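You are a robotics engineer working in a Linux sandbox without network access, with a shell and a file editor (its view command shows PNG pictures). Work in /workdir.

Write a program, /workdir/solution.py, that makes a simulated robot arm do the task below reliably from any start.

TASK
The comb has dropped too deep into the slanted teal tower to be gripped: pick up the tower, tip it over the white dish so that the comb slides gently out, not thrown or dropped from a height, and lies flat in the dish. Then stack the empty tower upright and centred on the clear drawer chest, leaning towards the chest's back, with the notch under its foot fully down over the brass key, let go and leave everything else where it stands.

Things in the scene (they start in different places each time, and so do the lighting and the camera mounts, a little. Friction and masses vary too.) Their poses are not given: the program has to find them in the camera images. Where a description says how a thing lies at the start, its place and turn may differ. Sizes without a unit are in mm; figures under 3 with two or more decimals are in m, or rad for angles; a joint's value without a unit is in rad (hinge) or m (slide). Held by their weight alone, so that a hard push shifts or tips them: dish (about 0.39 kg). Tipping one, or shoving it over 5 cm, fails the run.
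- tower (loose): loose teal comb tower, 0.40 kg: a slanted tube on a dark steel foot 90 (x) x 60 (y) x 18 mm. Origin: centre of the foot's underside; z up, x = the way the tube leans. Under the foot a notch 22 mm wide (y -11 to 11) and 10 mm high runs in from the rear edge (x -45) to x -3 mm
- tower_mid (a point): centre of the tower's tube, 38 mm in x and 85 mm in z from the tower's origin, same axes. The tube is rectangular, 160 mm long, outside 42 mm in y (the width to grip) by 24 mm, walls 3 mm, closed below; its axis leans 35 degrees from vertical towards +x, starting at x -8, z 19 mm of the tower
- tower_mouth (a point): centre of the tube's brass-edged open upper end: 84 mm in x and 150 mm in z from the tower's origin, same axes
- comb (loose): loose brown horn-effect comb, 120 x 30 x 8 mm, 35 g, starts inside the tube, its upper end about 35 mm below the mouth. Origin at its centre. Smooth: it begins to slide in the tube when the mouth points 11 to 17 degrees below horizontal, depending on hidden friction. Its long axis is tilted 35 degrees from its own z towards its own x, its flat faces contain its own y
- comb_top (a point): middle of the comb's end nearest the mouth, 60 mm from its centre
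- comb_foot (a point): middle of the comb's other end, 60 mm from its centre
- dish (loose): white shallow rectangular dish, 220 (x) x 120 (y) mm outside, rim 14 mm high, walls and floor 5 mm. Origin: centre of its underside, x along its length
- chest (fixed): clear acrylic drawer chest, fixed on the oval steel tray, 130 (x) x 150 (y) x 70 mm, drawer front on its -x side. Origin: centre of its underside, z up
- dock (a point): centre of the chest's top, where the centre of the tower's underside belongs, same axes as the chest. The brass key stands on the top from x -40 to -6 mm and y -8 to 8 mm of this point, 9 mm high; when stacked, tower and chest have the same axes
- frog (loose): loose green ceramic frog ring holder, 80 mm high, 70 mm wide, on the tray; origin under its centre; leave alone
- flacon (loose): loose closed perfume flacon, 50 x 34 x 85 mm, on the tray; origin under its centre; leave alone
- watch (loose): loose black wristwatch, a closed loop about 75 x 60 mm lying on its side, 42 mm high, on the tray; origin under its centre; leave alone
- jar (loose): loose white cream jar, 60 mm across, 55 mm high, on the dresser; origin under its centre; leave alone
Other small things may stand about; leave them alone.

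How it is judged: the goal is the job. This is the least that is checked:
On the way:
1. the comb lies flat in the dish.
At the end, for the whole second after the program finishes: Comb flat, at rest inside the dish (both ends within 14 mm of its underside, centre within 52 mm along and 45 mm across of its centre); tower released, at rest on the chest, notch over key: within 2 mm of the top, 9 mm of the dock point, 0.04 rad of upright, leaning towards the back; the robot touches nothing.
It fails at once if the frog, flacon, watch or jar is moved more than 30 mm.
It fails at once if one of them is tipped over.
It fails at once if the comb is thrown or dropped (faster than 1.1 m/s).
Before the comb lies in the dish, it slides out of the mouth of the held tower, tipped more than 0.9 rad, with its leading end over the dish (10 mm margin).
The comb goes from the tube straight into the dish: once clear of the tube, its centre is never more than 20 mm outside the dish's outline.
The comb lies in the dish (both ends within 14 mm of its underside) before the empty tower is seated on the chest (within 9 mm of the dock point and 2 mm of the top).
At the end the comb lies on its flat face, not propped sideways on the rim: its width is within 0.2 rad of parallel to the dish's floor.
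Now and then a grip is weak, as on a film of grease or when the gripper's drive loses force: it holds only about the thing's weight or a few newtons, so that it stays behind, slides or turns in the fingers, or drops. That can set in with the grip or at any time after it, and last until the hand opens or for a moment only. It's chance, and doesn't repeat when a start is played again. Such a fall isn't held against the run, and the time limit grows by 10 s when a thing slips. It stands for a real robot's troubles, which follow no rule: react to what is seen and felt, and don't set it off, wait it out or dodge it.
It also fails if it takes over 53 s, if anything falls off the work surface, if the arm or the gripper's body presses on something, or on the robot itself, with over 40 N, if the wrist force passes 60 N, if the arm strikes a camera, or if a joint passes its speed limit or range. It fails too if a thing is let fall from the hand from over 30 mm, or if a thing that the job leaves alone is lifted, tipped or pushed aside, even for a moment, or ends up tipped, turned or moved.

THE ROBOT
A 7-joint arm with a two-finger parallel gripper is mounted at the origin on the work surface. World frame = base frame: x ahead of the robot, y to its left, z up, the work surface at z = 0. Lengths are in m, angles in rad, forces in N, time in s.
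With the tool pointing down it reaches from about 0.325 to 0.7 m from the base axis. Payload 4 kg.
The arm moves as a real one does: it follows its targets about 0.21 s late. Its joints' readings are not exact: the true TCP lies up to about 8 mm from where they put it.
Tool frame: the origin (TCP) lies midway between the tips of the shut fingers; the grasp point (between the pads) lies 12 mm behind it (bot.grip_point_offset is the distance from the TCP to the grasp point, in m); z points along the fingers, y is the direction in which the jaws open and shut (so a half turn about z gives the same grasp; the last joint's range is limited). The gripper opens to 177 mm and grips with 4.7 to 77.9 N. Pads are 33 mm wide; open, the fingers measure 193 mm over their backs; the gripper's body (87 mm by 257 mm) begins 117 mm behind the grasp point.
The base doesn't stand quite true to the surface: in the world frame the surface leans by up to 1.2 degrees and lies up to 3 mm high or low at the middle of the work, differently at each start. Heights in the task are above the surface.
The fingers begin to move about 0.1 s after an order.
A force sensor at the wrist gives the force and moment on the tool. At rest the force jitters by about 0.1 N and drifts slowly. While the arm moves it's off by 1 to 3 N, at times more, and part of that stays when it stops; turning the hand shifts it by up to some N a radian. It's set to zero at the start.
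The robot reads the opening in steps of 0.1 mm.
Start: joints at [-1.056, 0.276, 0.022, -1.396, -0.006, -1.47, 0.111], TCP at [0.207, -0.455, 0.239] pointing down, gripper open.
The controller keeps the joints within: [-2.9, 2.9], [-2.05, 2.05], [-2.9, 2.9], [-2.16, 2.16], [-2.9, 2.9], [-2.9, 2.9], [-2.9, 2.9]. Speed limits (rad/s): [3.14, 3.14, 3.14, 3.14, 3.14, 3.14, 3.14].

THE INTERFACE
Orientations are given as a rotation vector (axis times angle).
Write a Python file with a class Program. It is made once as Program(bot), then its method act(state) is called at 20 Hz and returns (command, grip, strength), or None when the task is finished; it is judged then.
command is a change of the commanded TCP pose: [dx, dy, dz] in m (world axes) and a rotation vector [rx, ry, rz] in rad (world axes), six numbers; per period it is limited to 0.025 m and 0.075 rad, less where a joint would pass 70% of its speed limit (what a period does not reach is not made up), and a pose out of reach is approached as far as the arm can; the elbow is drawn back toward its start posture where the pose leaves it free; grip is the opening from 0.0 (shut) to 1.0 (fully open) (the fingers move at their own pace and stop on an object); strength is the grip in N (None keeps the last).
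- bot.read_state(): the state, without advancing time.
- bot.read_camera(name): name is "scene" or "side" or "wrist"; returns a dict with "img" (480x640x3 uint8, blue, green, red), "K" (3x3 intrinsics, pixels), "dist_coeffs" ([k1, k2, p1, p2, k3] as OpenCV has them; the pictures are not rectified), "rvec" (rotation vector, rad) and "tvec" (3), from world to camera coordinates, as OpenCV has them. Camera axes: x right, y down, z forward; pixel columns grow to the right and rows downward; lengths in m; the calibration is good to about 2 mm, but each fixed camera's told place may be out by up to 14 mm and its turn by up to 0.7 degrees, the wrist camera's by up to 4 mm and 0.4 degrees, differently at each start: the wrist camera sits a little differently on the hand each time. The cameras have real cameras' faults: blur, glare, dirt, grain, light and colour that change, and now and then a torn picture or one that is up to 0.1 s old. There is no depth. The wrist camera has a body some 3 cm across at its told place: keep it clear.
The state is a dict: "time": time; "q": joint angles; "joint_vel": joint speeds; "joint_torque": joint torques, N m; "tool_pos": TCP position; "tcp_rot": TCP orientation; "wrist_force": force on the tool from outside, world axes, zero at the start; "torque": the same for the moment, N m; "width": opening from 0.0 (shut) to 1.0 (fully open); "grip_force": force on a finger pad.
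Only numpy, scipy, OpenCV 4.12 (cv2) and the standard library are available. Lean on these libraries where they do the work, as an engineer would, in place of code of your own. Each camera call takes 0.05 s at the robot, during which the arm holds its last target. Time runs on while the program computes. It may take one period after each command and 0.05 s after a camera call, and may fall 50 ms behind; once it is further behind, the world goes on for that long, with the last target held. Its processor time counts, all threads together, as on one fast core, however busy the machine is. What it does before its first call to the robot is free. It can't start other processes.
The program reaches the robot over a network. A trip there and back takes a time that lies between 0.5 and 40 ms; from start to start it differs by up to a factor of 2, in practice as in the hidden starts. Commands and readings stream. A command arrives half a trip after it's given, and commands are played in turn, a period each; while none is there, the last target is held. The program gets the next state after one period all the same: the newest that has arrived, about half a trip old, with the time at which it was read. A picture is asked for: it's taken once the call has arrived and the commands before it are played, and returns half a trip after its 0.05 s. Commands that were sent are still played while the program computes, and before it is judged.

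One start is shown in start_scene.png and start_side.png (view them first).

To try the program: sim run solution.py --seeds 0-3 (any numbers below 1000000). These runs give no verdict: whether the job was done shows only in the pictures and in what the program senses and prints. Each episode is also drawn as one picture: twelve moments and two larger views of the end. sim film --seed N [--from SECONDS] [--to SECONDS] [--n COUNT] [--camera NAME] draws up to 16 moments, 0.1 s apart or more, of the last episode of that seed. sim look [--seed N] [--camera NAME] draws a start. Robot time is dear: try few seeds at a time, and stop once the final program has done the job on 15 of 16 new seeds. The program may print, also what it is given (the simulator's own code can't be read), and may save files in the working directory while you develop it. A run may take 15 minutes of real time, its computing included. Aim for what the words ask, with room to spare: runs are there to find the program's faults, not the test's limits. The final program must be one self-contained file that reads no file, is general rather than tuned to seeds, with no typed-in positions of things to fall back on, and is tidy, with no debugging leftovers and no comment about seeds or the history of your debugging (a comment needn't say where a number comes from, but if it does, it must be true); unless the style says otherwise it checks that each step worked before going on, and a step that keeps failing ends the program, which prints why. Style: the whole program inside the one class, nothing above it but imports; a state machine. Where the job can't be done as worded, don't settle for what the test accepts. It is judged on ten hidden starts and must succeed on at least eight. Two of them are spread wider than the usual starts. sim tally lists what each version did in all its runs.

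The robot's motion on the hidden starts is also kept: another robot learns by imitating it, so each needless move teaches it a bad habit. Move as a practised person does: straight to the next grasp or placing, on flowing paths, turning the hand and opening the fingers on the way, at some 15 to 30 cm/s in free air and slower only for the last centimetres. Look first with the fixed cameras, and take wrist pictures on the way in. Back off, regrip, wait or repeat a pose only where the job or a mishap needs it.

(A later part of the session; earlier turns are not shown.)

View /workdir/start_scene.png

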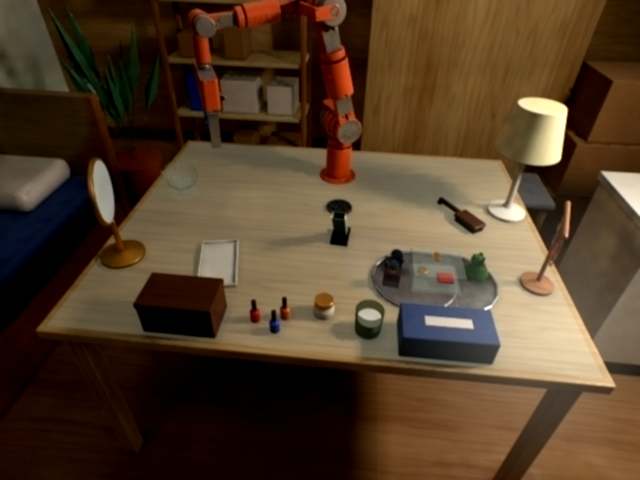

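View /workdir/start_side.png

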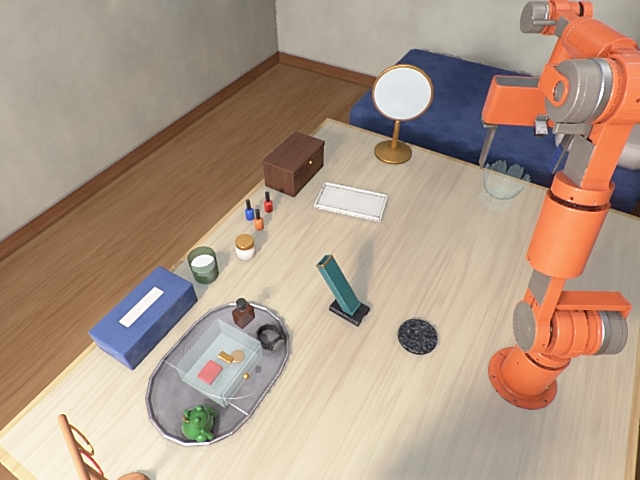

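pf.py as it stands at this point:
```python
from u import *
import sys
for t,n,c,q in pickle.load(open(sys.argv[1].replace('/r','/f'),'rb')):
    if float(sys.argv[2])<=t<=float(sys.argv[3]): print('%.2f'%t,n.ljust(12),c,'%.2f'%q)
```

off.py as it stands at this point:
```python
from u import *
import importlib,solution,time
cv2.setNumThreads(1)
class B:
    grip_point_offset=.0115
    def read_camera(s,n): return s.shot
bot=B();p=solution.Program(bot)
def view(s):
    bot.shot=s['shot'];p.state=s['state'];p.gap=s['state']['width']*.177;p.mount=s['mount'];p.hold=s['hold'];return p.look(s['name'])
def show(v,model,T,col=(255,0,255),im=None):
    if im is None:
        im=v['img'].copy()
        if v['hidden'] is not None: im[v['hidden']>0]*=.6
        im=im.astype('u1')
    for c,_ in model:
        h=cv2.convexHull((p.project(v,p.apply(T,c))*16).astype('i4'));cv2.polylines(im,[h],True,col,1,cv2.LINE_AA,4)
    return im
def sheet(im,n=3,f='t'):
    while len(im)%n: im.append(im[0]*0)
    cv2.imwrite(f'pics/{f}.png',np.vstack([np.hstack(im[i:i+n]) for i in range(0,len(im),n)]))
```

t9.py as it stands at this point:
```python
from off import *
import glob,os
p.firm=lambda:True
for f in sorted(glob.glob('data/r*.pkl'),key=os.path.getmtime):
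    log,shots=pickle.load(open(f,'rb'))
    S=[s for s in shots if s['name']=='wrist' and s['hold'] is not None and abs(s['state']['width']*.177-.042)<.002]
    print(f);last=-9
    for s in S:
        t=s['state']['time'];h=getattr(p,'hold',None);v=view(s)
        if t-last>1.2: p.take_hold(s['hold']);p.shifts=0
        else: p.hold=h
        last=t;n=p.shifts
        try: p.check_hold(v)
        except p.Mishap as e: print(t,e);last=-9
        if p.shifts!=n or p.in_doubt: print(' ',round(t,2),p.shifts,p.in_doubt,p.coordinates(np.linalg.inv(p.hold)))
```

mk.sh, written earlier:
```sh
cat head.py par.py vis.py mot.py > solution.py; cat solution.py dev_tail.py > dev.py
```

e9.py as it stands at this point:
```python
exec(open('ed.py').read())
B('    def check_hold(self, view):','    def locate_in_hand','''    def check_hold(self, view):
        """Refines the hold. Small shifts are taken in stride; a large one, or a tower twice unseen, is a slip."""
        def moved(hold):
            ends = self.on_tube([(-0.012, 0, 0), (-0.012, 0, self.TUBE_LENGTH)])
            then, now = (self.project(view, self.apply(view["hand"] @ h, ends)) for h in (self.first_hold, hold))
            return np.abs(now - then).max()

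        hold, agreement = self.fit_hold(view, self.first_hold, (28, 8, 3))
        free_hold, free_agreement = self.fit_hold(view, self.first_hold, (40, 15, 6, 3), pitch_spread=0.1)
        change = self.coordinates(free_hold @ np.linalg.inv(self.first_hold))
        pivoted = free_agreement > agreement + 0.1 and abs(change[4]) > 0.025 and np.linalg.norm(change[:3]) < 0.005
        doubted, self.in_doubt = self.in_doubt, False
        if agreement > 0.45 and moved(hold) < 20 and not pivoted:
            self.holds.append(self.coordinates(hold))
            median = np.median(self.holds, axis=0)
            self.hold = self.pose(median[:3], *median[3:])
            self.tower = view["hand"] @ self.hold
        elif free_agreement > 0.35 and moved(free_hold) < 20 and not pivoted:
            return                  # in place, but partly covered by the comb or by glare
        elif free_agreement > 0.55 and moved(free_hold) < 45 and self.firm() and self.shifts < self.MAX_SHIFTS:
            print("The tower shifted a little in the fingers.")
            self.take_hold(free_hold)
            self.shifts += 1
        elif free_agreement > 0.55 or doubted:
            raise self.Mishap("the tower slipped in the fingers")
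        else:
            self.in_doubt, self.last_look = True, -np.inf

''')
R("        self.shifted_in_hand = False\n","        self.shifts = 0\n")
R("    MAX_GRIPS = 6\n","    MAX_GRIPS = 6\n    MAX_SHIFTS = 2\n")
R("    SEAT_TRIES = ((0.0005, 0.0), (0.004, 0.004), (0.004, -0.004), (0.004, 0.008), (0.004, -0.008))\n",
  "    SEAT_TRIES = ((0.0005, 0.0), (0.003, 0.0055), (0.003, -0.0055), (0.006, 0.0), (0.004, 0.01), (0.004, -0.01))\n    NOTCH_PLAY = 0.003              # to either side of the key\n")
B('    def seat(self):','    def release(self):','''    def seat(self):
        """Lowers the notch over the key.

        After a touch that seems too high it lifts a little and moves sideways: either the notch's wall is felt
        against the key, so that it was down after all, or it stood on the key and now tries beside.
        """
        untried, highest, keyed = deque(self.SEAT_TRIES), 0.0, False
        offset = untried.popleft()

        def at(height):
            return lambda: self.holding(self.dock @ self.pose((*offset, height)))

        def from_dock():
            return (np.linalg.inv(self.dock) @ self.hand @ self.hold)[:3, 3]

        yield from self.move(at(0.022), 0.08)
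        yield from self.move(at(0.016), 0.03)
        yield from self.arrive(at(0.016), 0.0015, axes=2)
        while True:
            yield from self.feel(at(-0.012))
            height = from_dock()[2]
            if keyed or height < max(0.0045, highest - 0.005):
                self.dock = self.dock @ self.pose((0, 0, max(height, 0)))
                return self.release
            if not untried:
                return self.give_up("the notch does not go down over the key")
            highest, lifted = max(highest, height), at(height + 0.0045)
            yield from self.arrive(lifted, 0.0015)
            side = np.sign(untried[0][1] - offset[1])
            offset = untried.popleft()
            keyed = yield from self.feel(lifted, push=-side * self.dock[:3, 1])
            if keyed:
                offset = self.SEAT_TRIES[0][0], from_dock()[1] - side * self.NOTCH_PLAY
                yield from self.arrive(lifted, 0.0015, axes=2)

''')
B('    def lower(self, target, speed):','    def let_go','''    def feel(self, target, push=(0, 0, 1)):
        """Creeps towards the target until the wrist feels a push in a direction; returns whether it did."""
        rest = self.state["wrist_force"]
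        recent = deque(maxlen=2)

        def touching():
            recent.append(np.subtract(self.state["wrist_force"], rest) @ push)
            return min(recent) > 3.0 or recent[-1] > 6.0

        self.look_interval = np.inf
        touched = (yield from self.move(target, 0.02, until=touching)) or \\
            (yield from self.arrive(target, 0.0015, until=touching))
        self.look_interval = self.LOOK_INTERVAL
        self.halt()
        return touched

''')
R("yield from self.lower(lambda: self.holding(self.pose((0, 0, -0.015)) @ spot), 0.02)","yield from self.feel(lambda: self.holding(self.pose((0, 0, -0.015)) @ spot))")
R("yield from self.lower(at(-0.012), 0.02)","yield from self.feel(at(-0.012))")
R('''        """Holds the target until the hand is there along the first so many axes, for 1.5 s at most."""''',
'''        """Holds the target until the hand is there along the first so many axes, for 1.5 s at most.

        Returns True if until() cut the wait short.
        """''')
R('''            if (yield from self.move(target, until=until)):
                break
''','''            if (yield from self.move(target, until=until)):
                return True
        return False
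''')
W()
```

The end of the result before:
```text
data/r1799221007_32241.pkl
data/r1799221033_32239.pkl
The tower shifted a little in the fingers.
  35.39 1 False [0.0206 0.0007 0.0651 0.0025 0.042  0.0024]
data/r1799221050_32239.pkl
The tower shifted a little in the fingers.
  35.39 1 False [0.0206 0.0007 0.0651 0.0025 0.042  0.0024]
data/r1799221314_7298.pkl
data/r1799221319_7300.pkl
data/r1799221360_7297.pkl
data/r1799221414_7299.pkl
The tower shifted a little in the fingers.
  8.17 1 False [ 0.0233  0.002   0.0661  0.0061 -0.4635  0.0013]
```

```bash
cd /workdir && cat > e9.py <<'E'
exec(open('ed.py').read())
R('''            if keyed or height < max(0.0045, highest - 0.005):
                self.dock = self.dock @ self.pose((0, 0, max(height, 0)))
                return self.release
''','''            if keyed or height < highest - 0.005:
                self.dock = self.dock @ self.pose((0, 0, height))
                return self.release
            if height < 0.0045:
                return self.release
''')
W()
E
python3 e9.py; cat > i3.py <<'E'
_Q=Program
class Program(_Q):
    def seat(s):
        if not hasattr(s,'true_dock'):
            s.true_dock=s.dock
            d=[(0,0.0015,-0.008),(0,0.006,0),(-0.007,0,0),(0,-0.007,-0.002)][os.getpid()%4];print('   INJECT',d)
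            s.dock=s.dock@s.pose(d)
        return (yield from _Q.seat(s))
    def dump(s):
        _Q.dump(s);print('   vs uninjected dock',s.coordinates(np.linalg.inv(s.true_dock)@s.tower))
E
sh mk.sh i3.py; sim run dev.py --seeds 22,100,102,103 | tee o.txt
```

```text
seed 22: ran (38.78 s, 0.31 s of it while the program computed)
  peaks (forces smoothed over 0.04 s; joint_speed as a share of its limit): {'wrist_N': 12.55, 'joint_speed': 0.49}
  printed:
      0.0 s  survey
      0.0 s  approach
       plan tilt 18 skew -0.48 [0.44 0.06 0.74] [ 0.63  0.25 -0.  ] [ 0.5  -0.28  0.22]
      4.6 s  grip
      5.3 s  carry
      8.1 s  pour
     11.4 s  bring
     15.4 s  seat
       INJECT (0, -0.007, -0.002)
       17.0 touch True [ 0.0011 -0.0007  0.0121 -0.0079  0.0004  0.0019]
       18.4 side False [0.0024 0.0042 0.0167 0.0017 0.0004 0.0002]
       19.2 touch True [ 0.0034  0.0037  0.0124 -0.0001 -0.0028 -0.0024]
       21.0 side False [ 0.0032 -0.0041  0.0172 -0.0007  0.0001  0.0003]
       21.7 touch True [ 0.0038 -0.0051  0.0126 -0.0096 -0.0003  0.002 ]
       23.5 side False [ 0.0059 -0.0013  0.0179  0.001  -0.0009 -0.0008]
       24.3 touch True [ 0.0065 -0.0017  0.0128  0.0008 -0.0027 -0.0037]
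       26.4 side False [0.0047 0.0091 0.0175 0.0007 0.0001 0.0003]
       27.5 touch True [ 0.0048  0.0094  0.0038 -0.009  -0.0003  0.0026]
     27.5 s  release
    The tower does not stand seated.
     28.9 s  approach
       plan tilt 20 skew 0.00 [ 0.52 -0.28  0.21] [ 0.63  0.26 -0.02] [ 0.51 -0.29  0.23]
     30.6 s  grip
     31.2 s  bring
     34.1 s  seat
       36.1 touch True [ 0.0007 -0.0005  0.0011 -0.0077 -0.0005  0.0014]
     36.1 s  release
    Done: the comb lies in the dish and the tower stands on the chest.
    saved data/r1799221779_19799.pkl
       comb cells 221 x -0.052 0.048 y -0.036 0.016
       final [ 0.0024 -0.0009 -0.0012 -0.0076  0.0033  0.0025] fits {'tower_model': (16, 0.39), 'hold': (120, 0.72), 'rim_model': (6, 0.5), 'chest_model': (15, 0.83)}
       vs uninjected dock [ 0.0024 -0.0007 -0.0008 -0.0058  0.004   0.0046]
seed 100: ran (22.58 s, 0.23 s of it while the program computed)
  peaks (forces smoothed over 0.04 s; joint_speed as a share of its limit): {'wrist_N': 9.64, 'joint_speed': 0.3}
  printed:
      0.0 s  survey
      0.0 s  approach
       plan tilt 8 skew 0.00 [0.44 0.01 0.13] [ 0.55 -0.2   0.3 ] [ 0.55  0.39 -0.14]
      4.0 s  grip
      4.6 s  carry
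      6.7 s  pour
     10.0 s  bring
     13.9 s  seat
       INJECT (0, 0.0015, -0.008)
       15.6 touch True [ 0.0009  0.0001  0.0067  0.0016 -0.0011  0.001 ]
       17.4 side True [ 0.0047  0.002   0.0114 -0.0031 -0.0006 -0.0032]
       19.8 touch True [ 0.002  -0.0028  0.0061 -0.0029 -0.0009 -0.0004]
     19.8 s  release
    Done: the comb lies in the dish and the tower stands on the chest.
    saved data/r1799221694_19804.pkl
       comb cells 146 x -0.02 0.048 y -0.012 0.02
       final [ 0.0019 -0.0028  0.0004 -0.0036  0.0035 -0.0032] fits {'tower_model': (14, 0.25), 'hold': (81, 0.57), 'rim_model': (4, 0.63), 'chest_model': (8, 0.92)}
       vs uninjected dock [ 0.0019 -0.0013 -0.0015 -0.0036  0.0035 -0.0032]
seed 102: ran (19.27 s, 0.22 s of it while the program computed)
  peaks (forces smoothed over 0.04 s; joint_speed as a share of its limit): {'wrist_N': 10.64, 'joint_speed': 0.37}
  printed:
      0.0 s  survey
      0.0 s  approach
       plan tilt 30 skew 0.00 [ 0.57  0.04 -0.68] [0.58 0.25 0.29] [ 0.5  -0.34 -0.21]
      4.8 s  grip
      5.5 s  carry
      8.0 s  pour
     11.3 s  bring
     14.7 s  seat
       INJECT (0, 0.006, 0)
       16.6 touch True [ 0.0017 -0.0016  0.0024 -0.0103 -0.004   0.0019]
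     16.6 s  release
    Done: the comb lies in the dish and the tower stands on the chest.
    saved data/r1799221701_19805.pkl
       comb cells 144 x -0.016 0.048 y -0.016 0.016
       final [ 0.0054 -0.0027 -0.0008 -0.0081 -0.008   0.006 ] fits {'tower_model': (14, 0.2), 'hold': (63, 0.65), 'rim_model': (5, 0.19), 'chest_model': (7, 0.8)}
       vs uninjected dock [ 0.0054  0.0033 -0.0008 -0.0081 -0.008   0.006 ]
seed 103: ran (22.57 s, 0.17 s of it while the program computed)
  peaks (forces smoothed over 0.04 s; joint_speed as a share of its limit): {'wrist_N': 8.94, 'joint_speed': 0.47}
  printed:
      0.0 s  survey
      0.0 s  approach
       plan tilt 30 skew 0.16 [ 0.58 -0.05 -0.64] [0.5  0.39 0.12] [ 0.51 -0.35  0.14]
      4.6 s  grip
      5.2 s  carry
      8.3 s  pour
     11.6 s  bring
     15.7 s  seat
       INJECT (-0.007, 0, 0)
       17.2 touch True [ 0.0006 -0.0012  0.0127 -0.0107 -0.0023  0.0017]
       18.8 side False [ 0.0025  0.0043  0.0172  0.0006 -0.0001 -0.0008]
       19.9 touch True [ 0.003   0.004   0.0045 -0.0003 -0.0019 -0.0019]
     19.9 s  release
    Done: the comb lies in the dish and the tower stands on the chest.
    saved data/r1799221714_19806.pkl
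       comb cells 168 x -0.024 0.048 y -0.016 0.028
       final [ 0.0043  0.0035 -0.0027 -0.0081  0.0073  0.0007] fits {'tower_model': (14, 0.23), 'hold': (77, 0.84), 'rim_model': (4, 0.53), 'chest_model': (7, 0.82)}
       vs uninjected dock [-0.0027  0.0035  0.0018 -0.0081  0.0073  0.0007]
seed 22 drawn, picture: /workdir/pics/film_54_22.png
seed 100 drawn, picture: /workdir/pics/film_54_100.png
seed 102 drawn, picture: /workdir/pics/film_54_102.png
seed 103 drawn, picture: /workdir/pics/film_54_103.png
4 run
```

```bash
cd /workdir && cat > e9.py <<'E'
exec(open('ed.py').read())
R("self.dock = self.dock @ self.pose((0, 0, height))\n","self.dock = self.dock @ self.pose(from_dock())\n")
W()
E
python3 e9.py; sh mk.sh; sim run solution.py --seeds 200-207 | tee o.txt
```

```text
seed 200: ran (21.07 s, 0.21 s of it while the program computed)
  peaks (forces smoothed over 0.04 s; joint_speed as a share of its limit): {'wrist_N': 9.6, 'joint_speed': 0.3}
  printed:
      0.0 s  survey
      0.0 s  approach
      4.6 s  grip
      5.3 s  carry
      8.3 s  pour
     11.8 s  bring
     16.2 s  seat
     18.4 s  release
    Done: the comb lies in the dish and the tower stands on the chest.
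seed 201: ran (18.27 s, 0.17 s of it while the program computed)
  peaks (forces smoothed over 0.04 s; joint_speed as a share of its limit): {'wrist_N': 9.9, 'joint_speed': 0.35}
  printed:
      0.0 s  survey
      0.0 s  approach
      4.3 s  grip
      5.0 s  carry
    The tower shifted a little in the fingers.
      7.0 s  pour
     10.3 s  bring
     13.6 s  seat
     15.6 s  release
    Done: the comb lies in the dish and the tower stands on the chest.
seed 202: ran (19.91 s, 0.19 s of it while the program computed)
  peaks (forces smoothed over 0.04 s; joint_speed as a share of its limit): {'wrist_N': 7.39, 'joint_speed': 0.52}
  printed:
      0.0 s  survey
      0.0 s  approach
      4.5 s  grip
      5.1 s  carry
      8.0 s  pour
     11.3 s  bring
     15.2 s  seat
     17.3 s  release
    Done: the comb lies in the dish and the tower stands on the chest.
seed 203: ran (19.52 s, 0.18 s of it while the program computed)
  peaks (forces smoothed over 0.04 s; joint_speed as a share of its limit): {'wrist_N': 8.48, 'joint_speed': 0.45}
  printed:
      0.0 s  survey
      0.0 s  approach
      4.8 s  grip
      5.5 s  carry
      7.9 s  pour
     11.2 s  bring
     14.7 s  seat
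     16.9 s  release
    Done: the comb lies in the dish and the tower stands on the chest.
seed 204: ran (20.18 s, 0.21 s of it while the program computed)
  peaks (forces smoothed over 0.04 s; joint_speed as a share of its limit): {'wrist_N': 8.98, 'joint_speed': 0.55}
  printed:
      0.0 s  survey
      0.0 s  approach
      4.5 s  grip
      5.2 s  carry
      7.8 s  pour
     11.1 s  bring
     15.3 s  seat
     17.5 s  release
    Done: the comb lies in the dish and the tower stands on the chest.
seed 205: ran (18.8 s, 0.26 s of it while the program computed)
  peaks (forces smoothed over 0.04 s; joint_speed as a share of its limit): {'wrist_N': 9.73, 'joint_speed': 0.24}
  printed:
      0.0 s  survey
      0.0 s  approach
      4.3 s  grip
      4.9 s  carry
      7.6 s  pour
     10.8 s  bring
     14.0 s  seat
     16.1 s  release
    Done: the comb lies in the dish and the tower stands on the chest.
seed 206: ran (19.92 s, 0.22 s of it while the program computed)
  peaks (forces smoothed over 0.04 s; joint_speed as a share of its limit): {'wrist_N': 6.35, 'joint_speed': 0.42}
  printed:
      0.0 s  survey
      0.0 s  approach
      4.7 s  grip
      5.3 s  carry
      7.9 s  pour
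     11.2 s  bring
     15.2 s  seat
     17.3 s  release
    Done: the comb lies in the dish and the tower stands on the chest.
seed 207: ran (9.19 s, 0.42 s of it while the program computed)
  peaks (forces smoothed over 0.04 s; joint_speed as a share of its limit): {'wrist_N': 1.79, 'joint_speed': 0.3}
  printed:
      0.0 s  survey
      0.0 s  approach
    Mishap: the wrist camera does not see the tower where it was expected
      4.4 s  search
    Giving up: the tower is not found
seed 200 drawn, picture: /workdir/pics/film_62_200.png
seed 201 drawn, picture: /workdir/pics/film_62_201.png
seed 202 drawn, picture: /workdir/pics/film_62_202.png
seed 203 drawn, picture: /workdir/pics/film_62_203.png
seed 204 drawn, picture: /workdir/pics/film_62_204.png
seed 205 drawn, picture: /workdir/pics/film_62_205.png
seed 206 drawn, picture: /workdir/pics/film_62_206.png
seed 207 drawn, picture: /workdir/pics/film_62_207.png
8 run
```

View /workdir/pics/film_62_207.png

```bash
cd /workdir && sim run dev.py --seeds 207 | tee o.txt; f=$(grep -o 'data/r[0-9_]*.pkl' o.txt); python3 pf.py $f 0 10 | cut -c1-160
```

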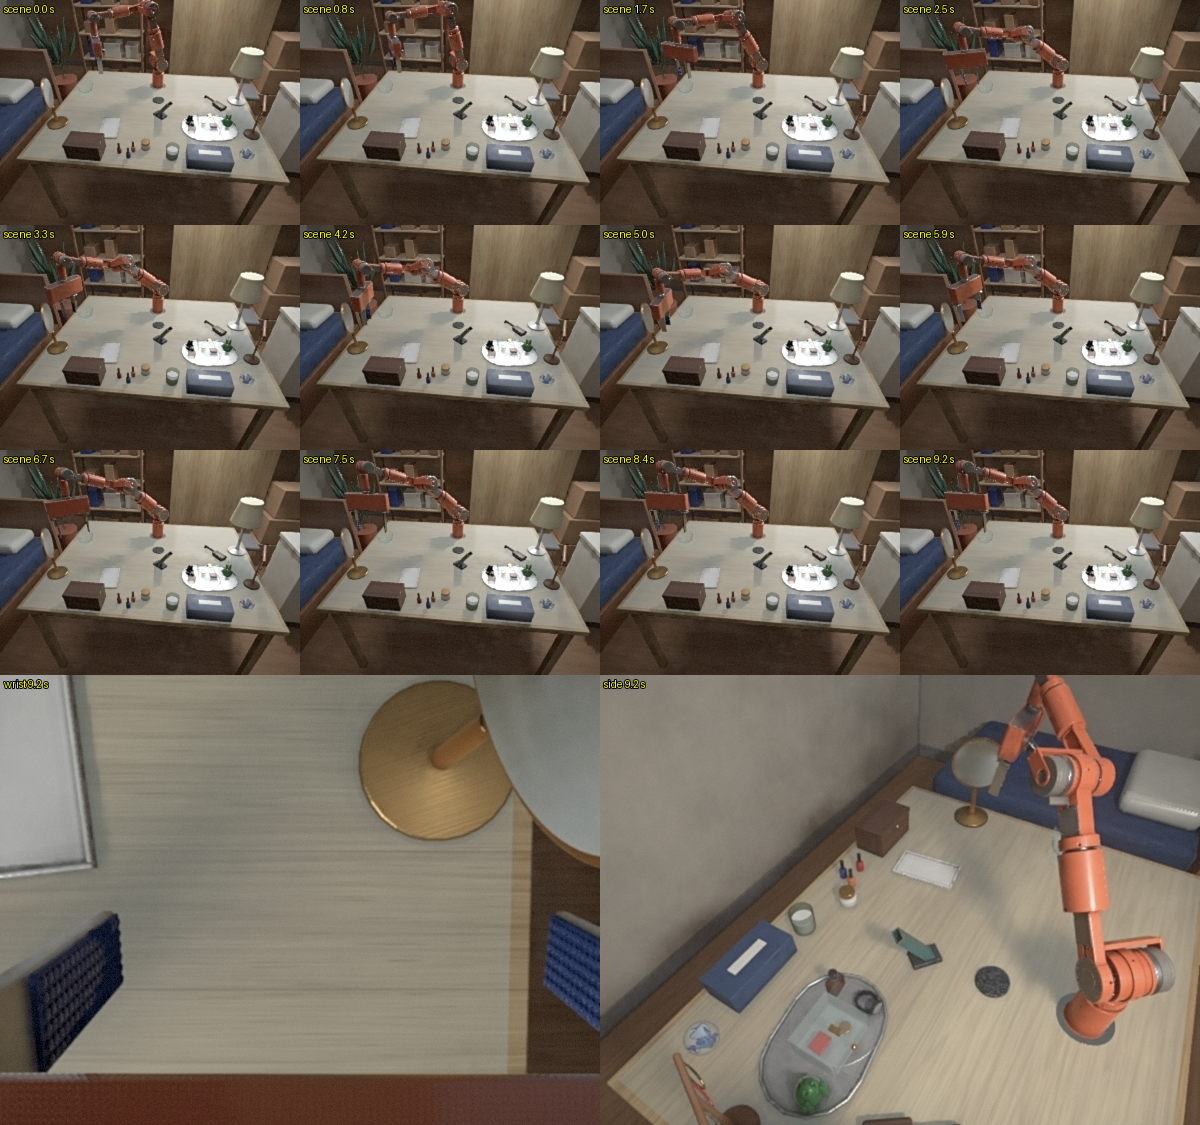

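```text
seed 207: ran (9.17 s, 0.41 s of it while the program computed)
  peaks (forces smoothed over 0.04 s; joint_speed as a share of its limit): {'wrist_N': 1.79, 'joint_speed': 0.3}
  printed:
      0.0 s  survey
      0.0 s  approach
       plan tilt -6 skew 0.00 [ 0.6  -0.7   1.68] [ 0.64 -0.27  0.14] [0.55 0.4  0.02]
    Mishap: the wrist camera does not see the tower where it was expected
      4.4 s  search
    Giving up: the tower is not found
    saved data/r1799222227_19665.pkl
       final [ 0.0328 -1.1009 -0.0749  1.6626  0.     -0.    ] fits {'tower_model': (17, 0.3), 'hold': (0, 1.0), 'rim_model': (0, 1.0), 'chest_model': (1, 1.0)}
seed 207 drawn, picture: /workdir/pics/film_63_207.png
1 run
0.00 tower_model  [ 0.6112 -0.6672 -0.      2.2534 -0.      0.    ] 0.45
0.00 tower_model  [ 0.6149 -0.6451 -0.      2.6546 -0.      0.    ] 0.43
0.00 tower_model  [ 0.6108 -0.6997  0.0001  1.7863  0.      0.    ] 0.55
0.00 tower_model  [ 0.6485 -0.6343  0.     -2.9533 -0.     -0.    ] 0.38
0.00 tower_model  [ 0.6045 -0.7024  0.0001  1.684   0.      0.    ] 0.59
0.00 tower_model  [ 0.6368 -0.6154 -0.     -2.5024  0.      0.    ] 0.39
0.00 tower_model  [ 0.5816 -0.6909  0.0001  1.1051 -0.      0.    ] 0.38
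0.00 tower_model  [ 0.611  -0.6088  0.     -2.0603 -0.     -0.    ] 0.41
0.00 dish_outline [ 0.6372 -0.2672 -0.      0.1427  0.     -0.    ] 0.95
0.00 chest_model  [0.5481 0.3975 0.075  0.0214 0.     0.    ] 1.00
3.52 tower_model  [ 0.5987 -0.705   0.0105  1.6635 -0.0061 -0.0012] 0.41
3.88 tower_model  [ 0.6128 -0.7088 -0.0004  1.6706  0.0059 -0.0052] 0.30
4.24 tower_model  [ 0.5996 -0.7003 -0.0048  1.6883 -0.0219 -0.0023] 0.36
7.50 tower_model  [ 0.8429  0.4432  0.003  -3.1019 -0.0257 -0.0056] 0.44
7.50 tower_model  [ 0.8351  0.3887  0.0059  2.6291 -0.0043  0.01  ] 0.30
7.50 tower_model  [ 0.6428 -0.5756  0.0729  0.9171 -0.0409 -0.0056] 0.47
7.50 tower_model  [ 0.7527 -0.5904  0.0783  1.8754 -0.0091  0.0053] 0.54
7.50 tower_model  [ 0.9334  0.441   0.0412 -3.1327  1.2284  0.1127] 0.52
7.50 tower_model  [ 0.9296  0.4573  0.0449 -2.631   1.2359  0.0893] 0.41
7.50 side_on_model [ 0.9381  0.4397  0.0331 -2.0361 -0.018   1.632 ] 0.51
7.50 side_on_model [ 0.9215  0.4483  0.0312 -1.58    0.0111  1.6014] 0.44
7.50 side_on_model [ 0.8324  0.4312  0.0292 -2.5664 -0.0726 -1.5994] 0.48
7.50 side_on_model [ 0.9326  0.4288  0.0267  1.9046 -0.0784 -1.6214] 0.32
```

```bash
cd /workdir && ls data | head -40; ls; cat > t9.py <<'E'
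from off import *
log,shots=pickle.load(open('data/r1799222227_19665.pkl','rb'))
ims=[]
for s in shots[:3]:
    if s['name']=='wrist': continue
    v=view(s);teal,dark=p.tower_colours(v)
    ims+=[s['shot']['img'],cv2.cvtColor((teal*255).astype('u1'),8),cv2.cvtColor((dark*255).astype('u1'),8)]
    if s['name']=='side': print(s['shot']['img'][262:290:4,322:345:4].reshape(-1,3).tolist())
sheet(ims)
E
python3 t9.py
```

View /workdir/pics/t.png

```text
c0_884.pkl
c10_3499.pkl
c11_3502.pkl
c1_887.pkl
c2_1473.pkl
c3_1478.pkl
c4_1476.pkl
c5_1482.pkl
c6_2462.pkl
c7_2490.pkl
c8_2493.pkl
c9_2496.pkl
ex.pkl
ex2.pkl
f1799221007_32241.pkl
f1799221033_32239.pkl
f1799221050_32239.pkl
f1799221314_7298.pkl
f1799221319_7300.pkl
f1799221360_7297.pkl
f1799221414_7299.pkl
f1799221694_19804.pkl
f1799221701_19805.pkl
f1799221714_19806.pkl
f1799221779_19799.pkl
f1799222227_19665.pkl
r1799221007_32241.pkl
r1799221033_32239.pkl
r1799221050_32239.pkl
r1799221314_7298.pkl
r1799221319_7300.pkl
r1799221360_7297.pkl
r1799221414_7299.pkl
r1799221694_19804.pkl
r1799221701_19805.pkl
r1799221714_19806.pkl
r1799221779_19799.pkl
r1799222227_19665.pkl
__pycache__
cal.py
cap.py
data
dev.py
dev_tail.py
e1.py
e9.py
ed.py
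ex.py
ex2.py
i1.py
i2.py
i3.py
inj.py
k.py
m.py
mk.sh
o.txt
off.py
old
pf.py
pics
pl.py
sh.py
solution.py
start_scene.png
start_side.png
t9.py
tv.py
u.py
v_prev.py
[[146, 176, 191], [150, 174, 192], [141, 168, 184], [142, 168, 186], [140, 161, 184], [138, 159, 179], [146, 174, 187], [148, 167, 188], [151, 173, 190], [149, 169, 187], [132, 161, 176], [151, 178, 192], [150, 172, 189], [139, 161, 180], [123, 143, 163], [151, 175, 190], [135, 158, 177], [141, 163, 181], [134, 154, 167], [135, 154, 169], [156, 173, 197], [136, 159, 175], [145, 169, 182], [145, 165, 184], [129, 152, 163], [138, 157, 170], [144, 164, 179], [145, 169, 185], [141, 164, 181], [135, 165, 181], [119, 123, 121], [141, 159, 169], [149, 167, 180], [136, 153, 168], [140, 157, 174], [129, 152, 171], [134, 137, 129], [123, 131, 122], [127, 145, 144], [135, 152, 167], [149, 173, 188], [146, 170, 182]]
```

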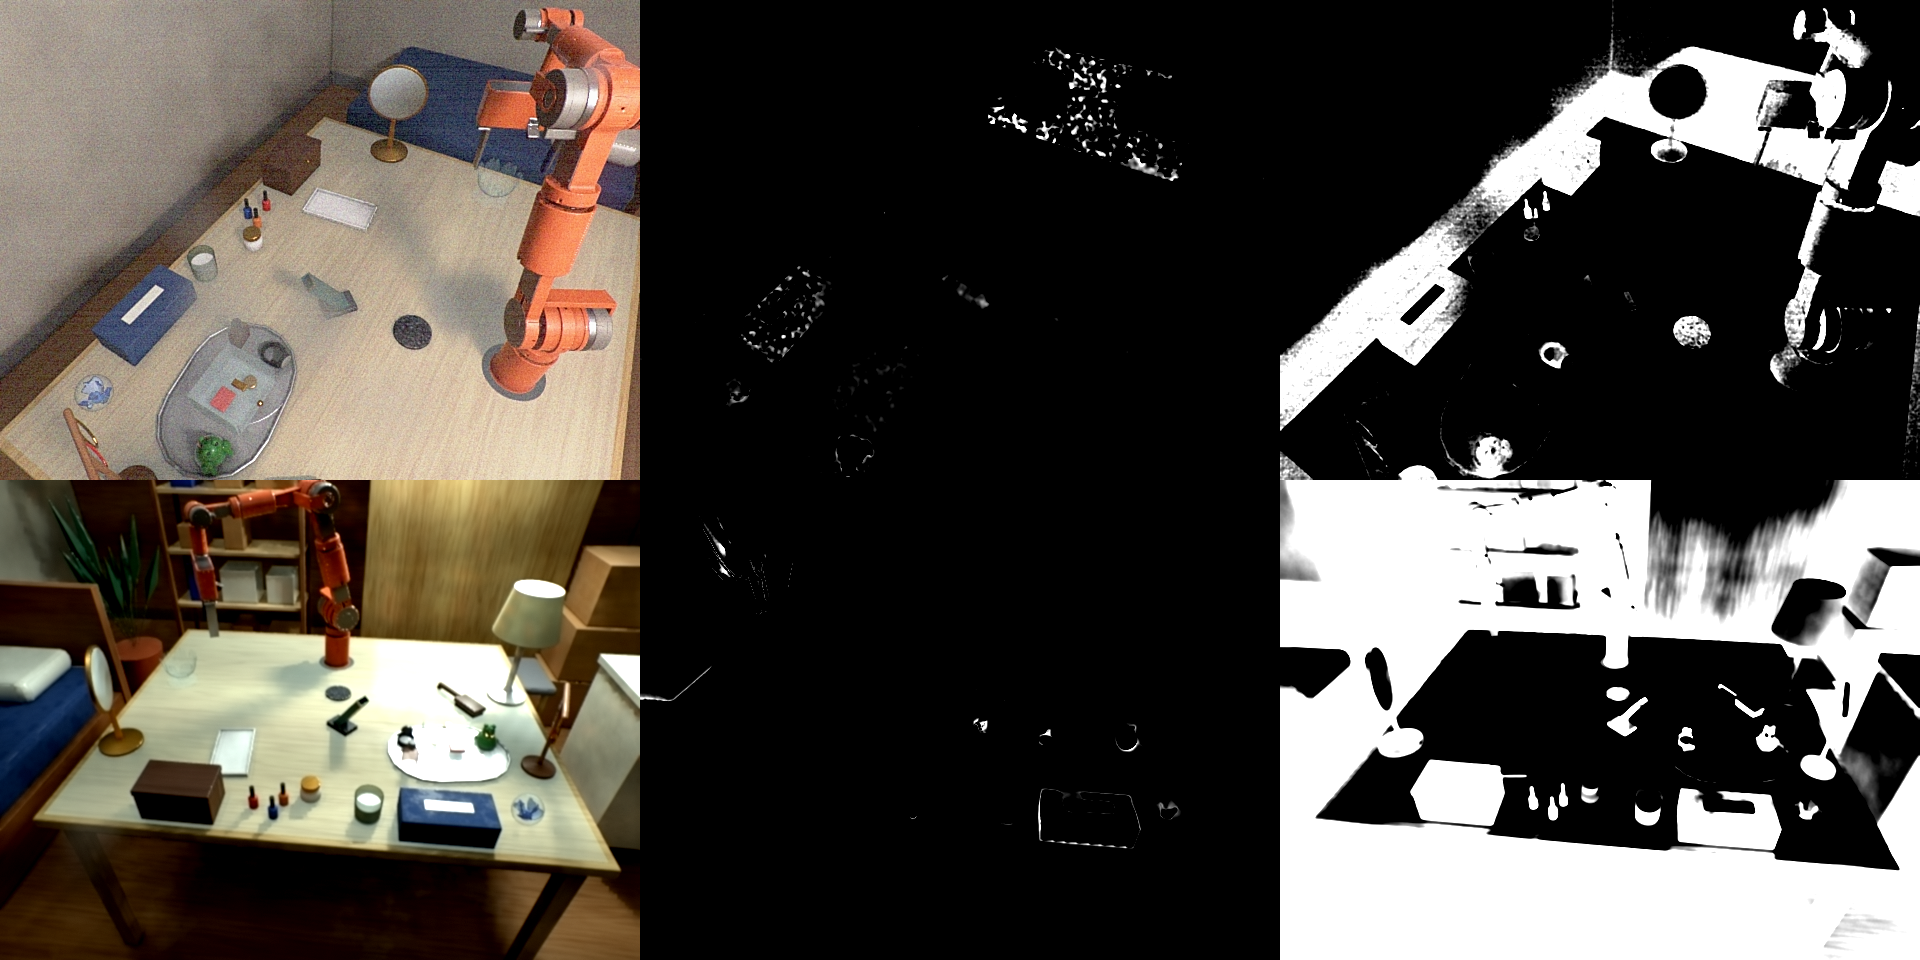

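```bash
cd /workdir && cat cap.py u.py; cat > cap2.py <<'E'
import pickle,os,time
class Program:
    def __init__(s,bot): s.bot=bot
    def act(s,st):
        n='data/s%d_%d.pkl'%(time.time(),os.getpid())
        pickle.dump([dict(name=c,shot=s.bot.read_camera(c),state=st,mount=None,hold=None) for c in('side','scene','side')],open(n,'wb'));print(n)
E
time sim run cap2.py --seeds 300-331 | grep -c data/
```

```text
import numpy as np, cv2, pickle, os, time
class Program:
    def __init__(s,bot):
        s.bot=bot
    def act(s,st):
        d={n:s.bot.read_camera(n) for n in ("scene","side","wrist")}
        d['side2']=s.bot.read_camera('side');d['scene2']=s.bot.read_camera('scene')
        d['st']=st
        os.makedirs('data',exist_ok=True)
        n=len([f for f in os.listdir('data') if f.startswith('c')])
        pickle.dump(d,open('data/c%d_%d.pkl'%(n,os.getpid()),'wb'))
        print(n,os.getpid(),st,s.bot.grip_point_offset,[a for a in dir(s.bot) if a[0]!='_'])
        for k in ("scene","side","wrist"): print(k,{a:np.round(b,4).tolist() for a,b in d[k].items() if a!='img'})
        return None
import pickle,glob,cv2,numpy as np
from scipy.spatial.transform import Rotation as Ro
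np.set_printoptions(precision=4,suppress=True,linewidth=160)
fs=sorted(glob.glob('data/c*'),key=lambda f:int(f.split('_')[1][:-4]))
D=[pickle.load(open(f,'rb')) for f in fs]
def proj(c,P): return cv2.projectPoints(np.asarray(P,float).reshape(-1,3),c['rvec'],c['tvec'],c['K'],c['dist_coeffs'])[0].reshape(-1,2)
def top(c,z,x0=.25,x1=.85,y0=-.55,y1=.55,r=.002):
    X,Y=np.meshgrid(np.arange(x1,x0,-r),np.arange(y1,y0,-r),indexing='ij')
    p=proj(c,np.c_[X.ravel(),Y.ravel(),np.full(X.size,z)]).reshape(*X.shape,2).astype('f4')
    return cv2.remap(c['img'],p[...,0],p[...,1],cv2.INTER_CUBIC)
32

real	3m25.661s
user	0m0.103s
sys	0m0.045s
```

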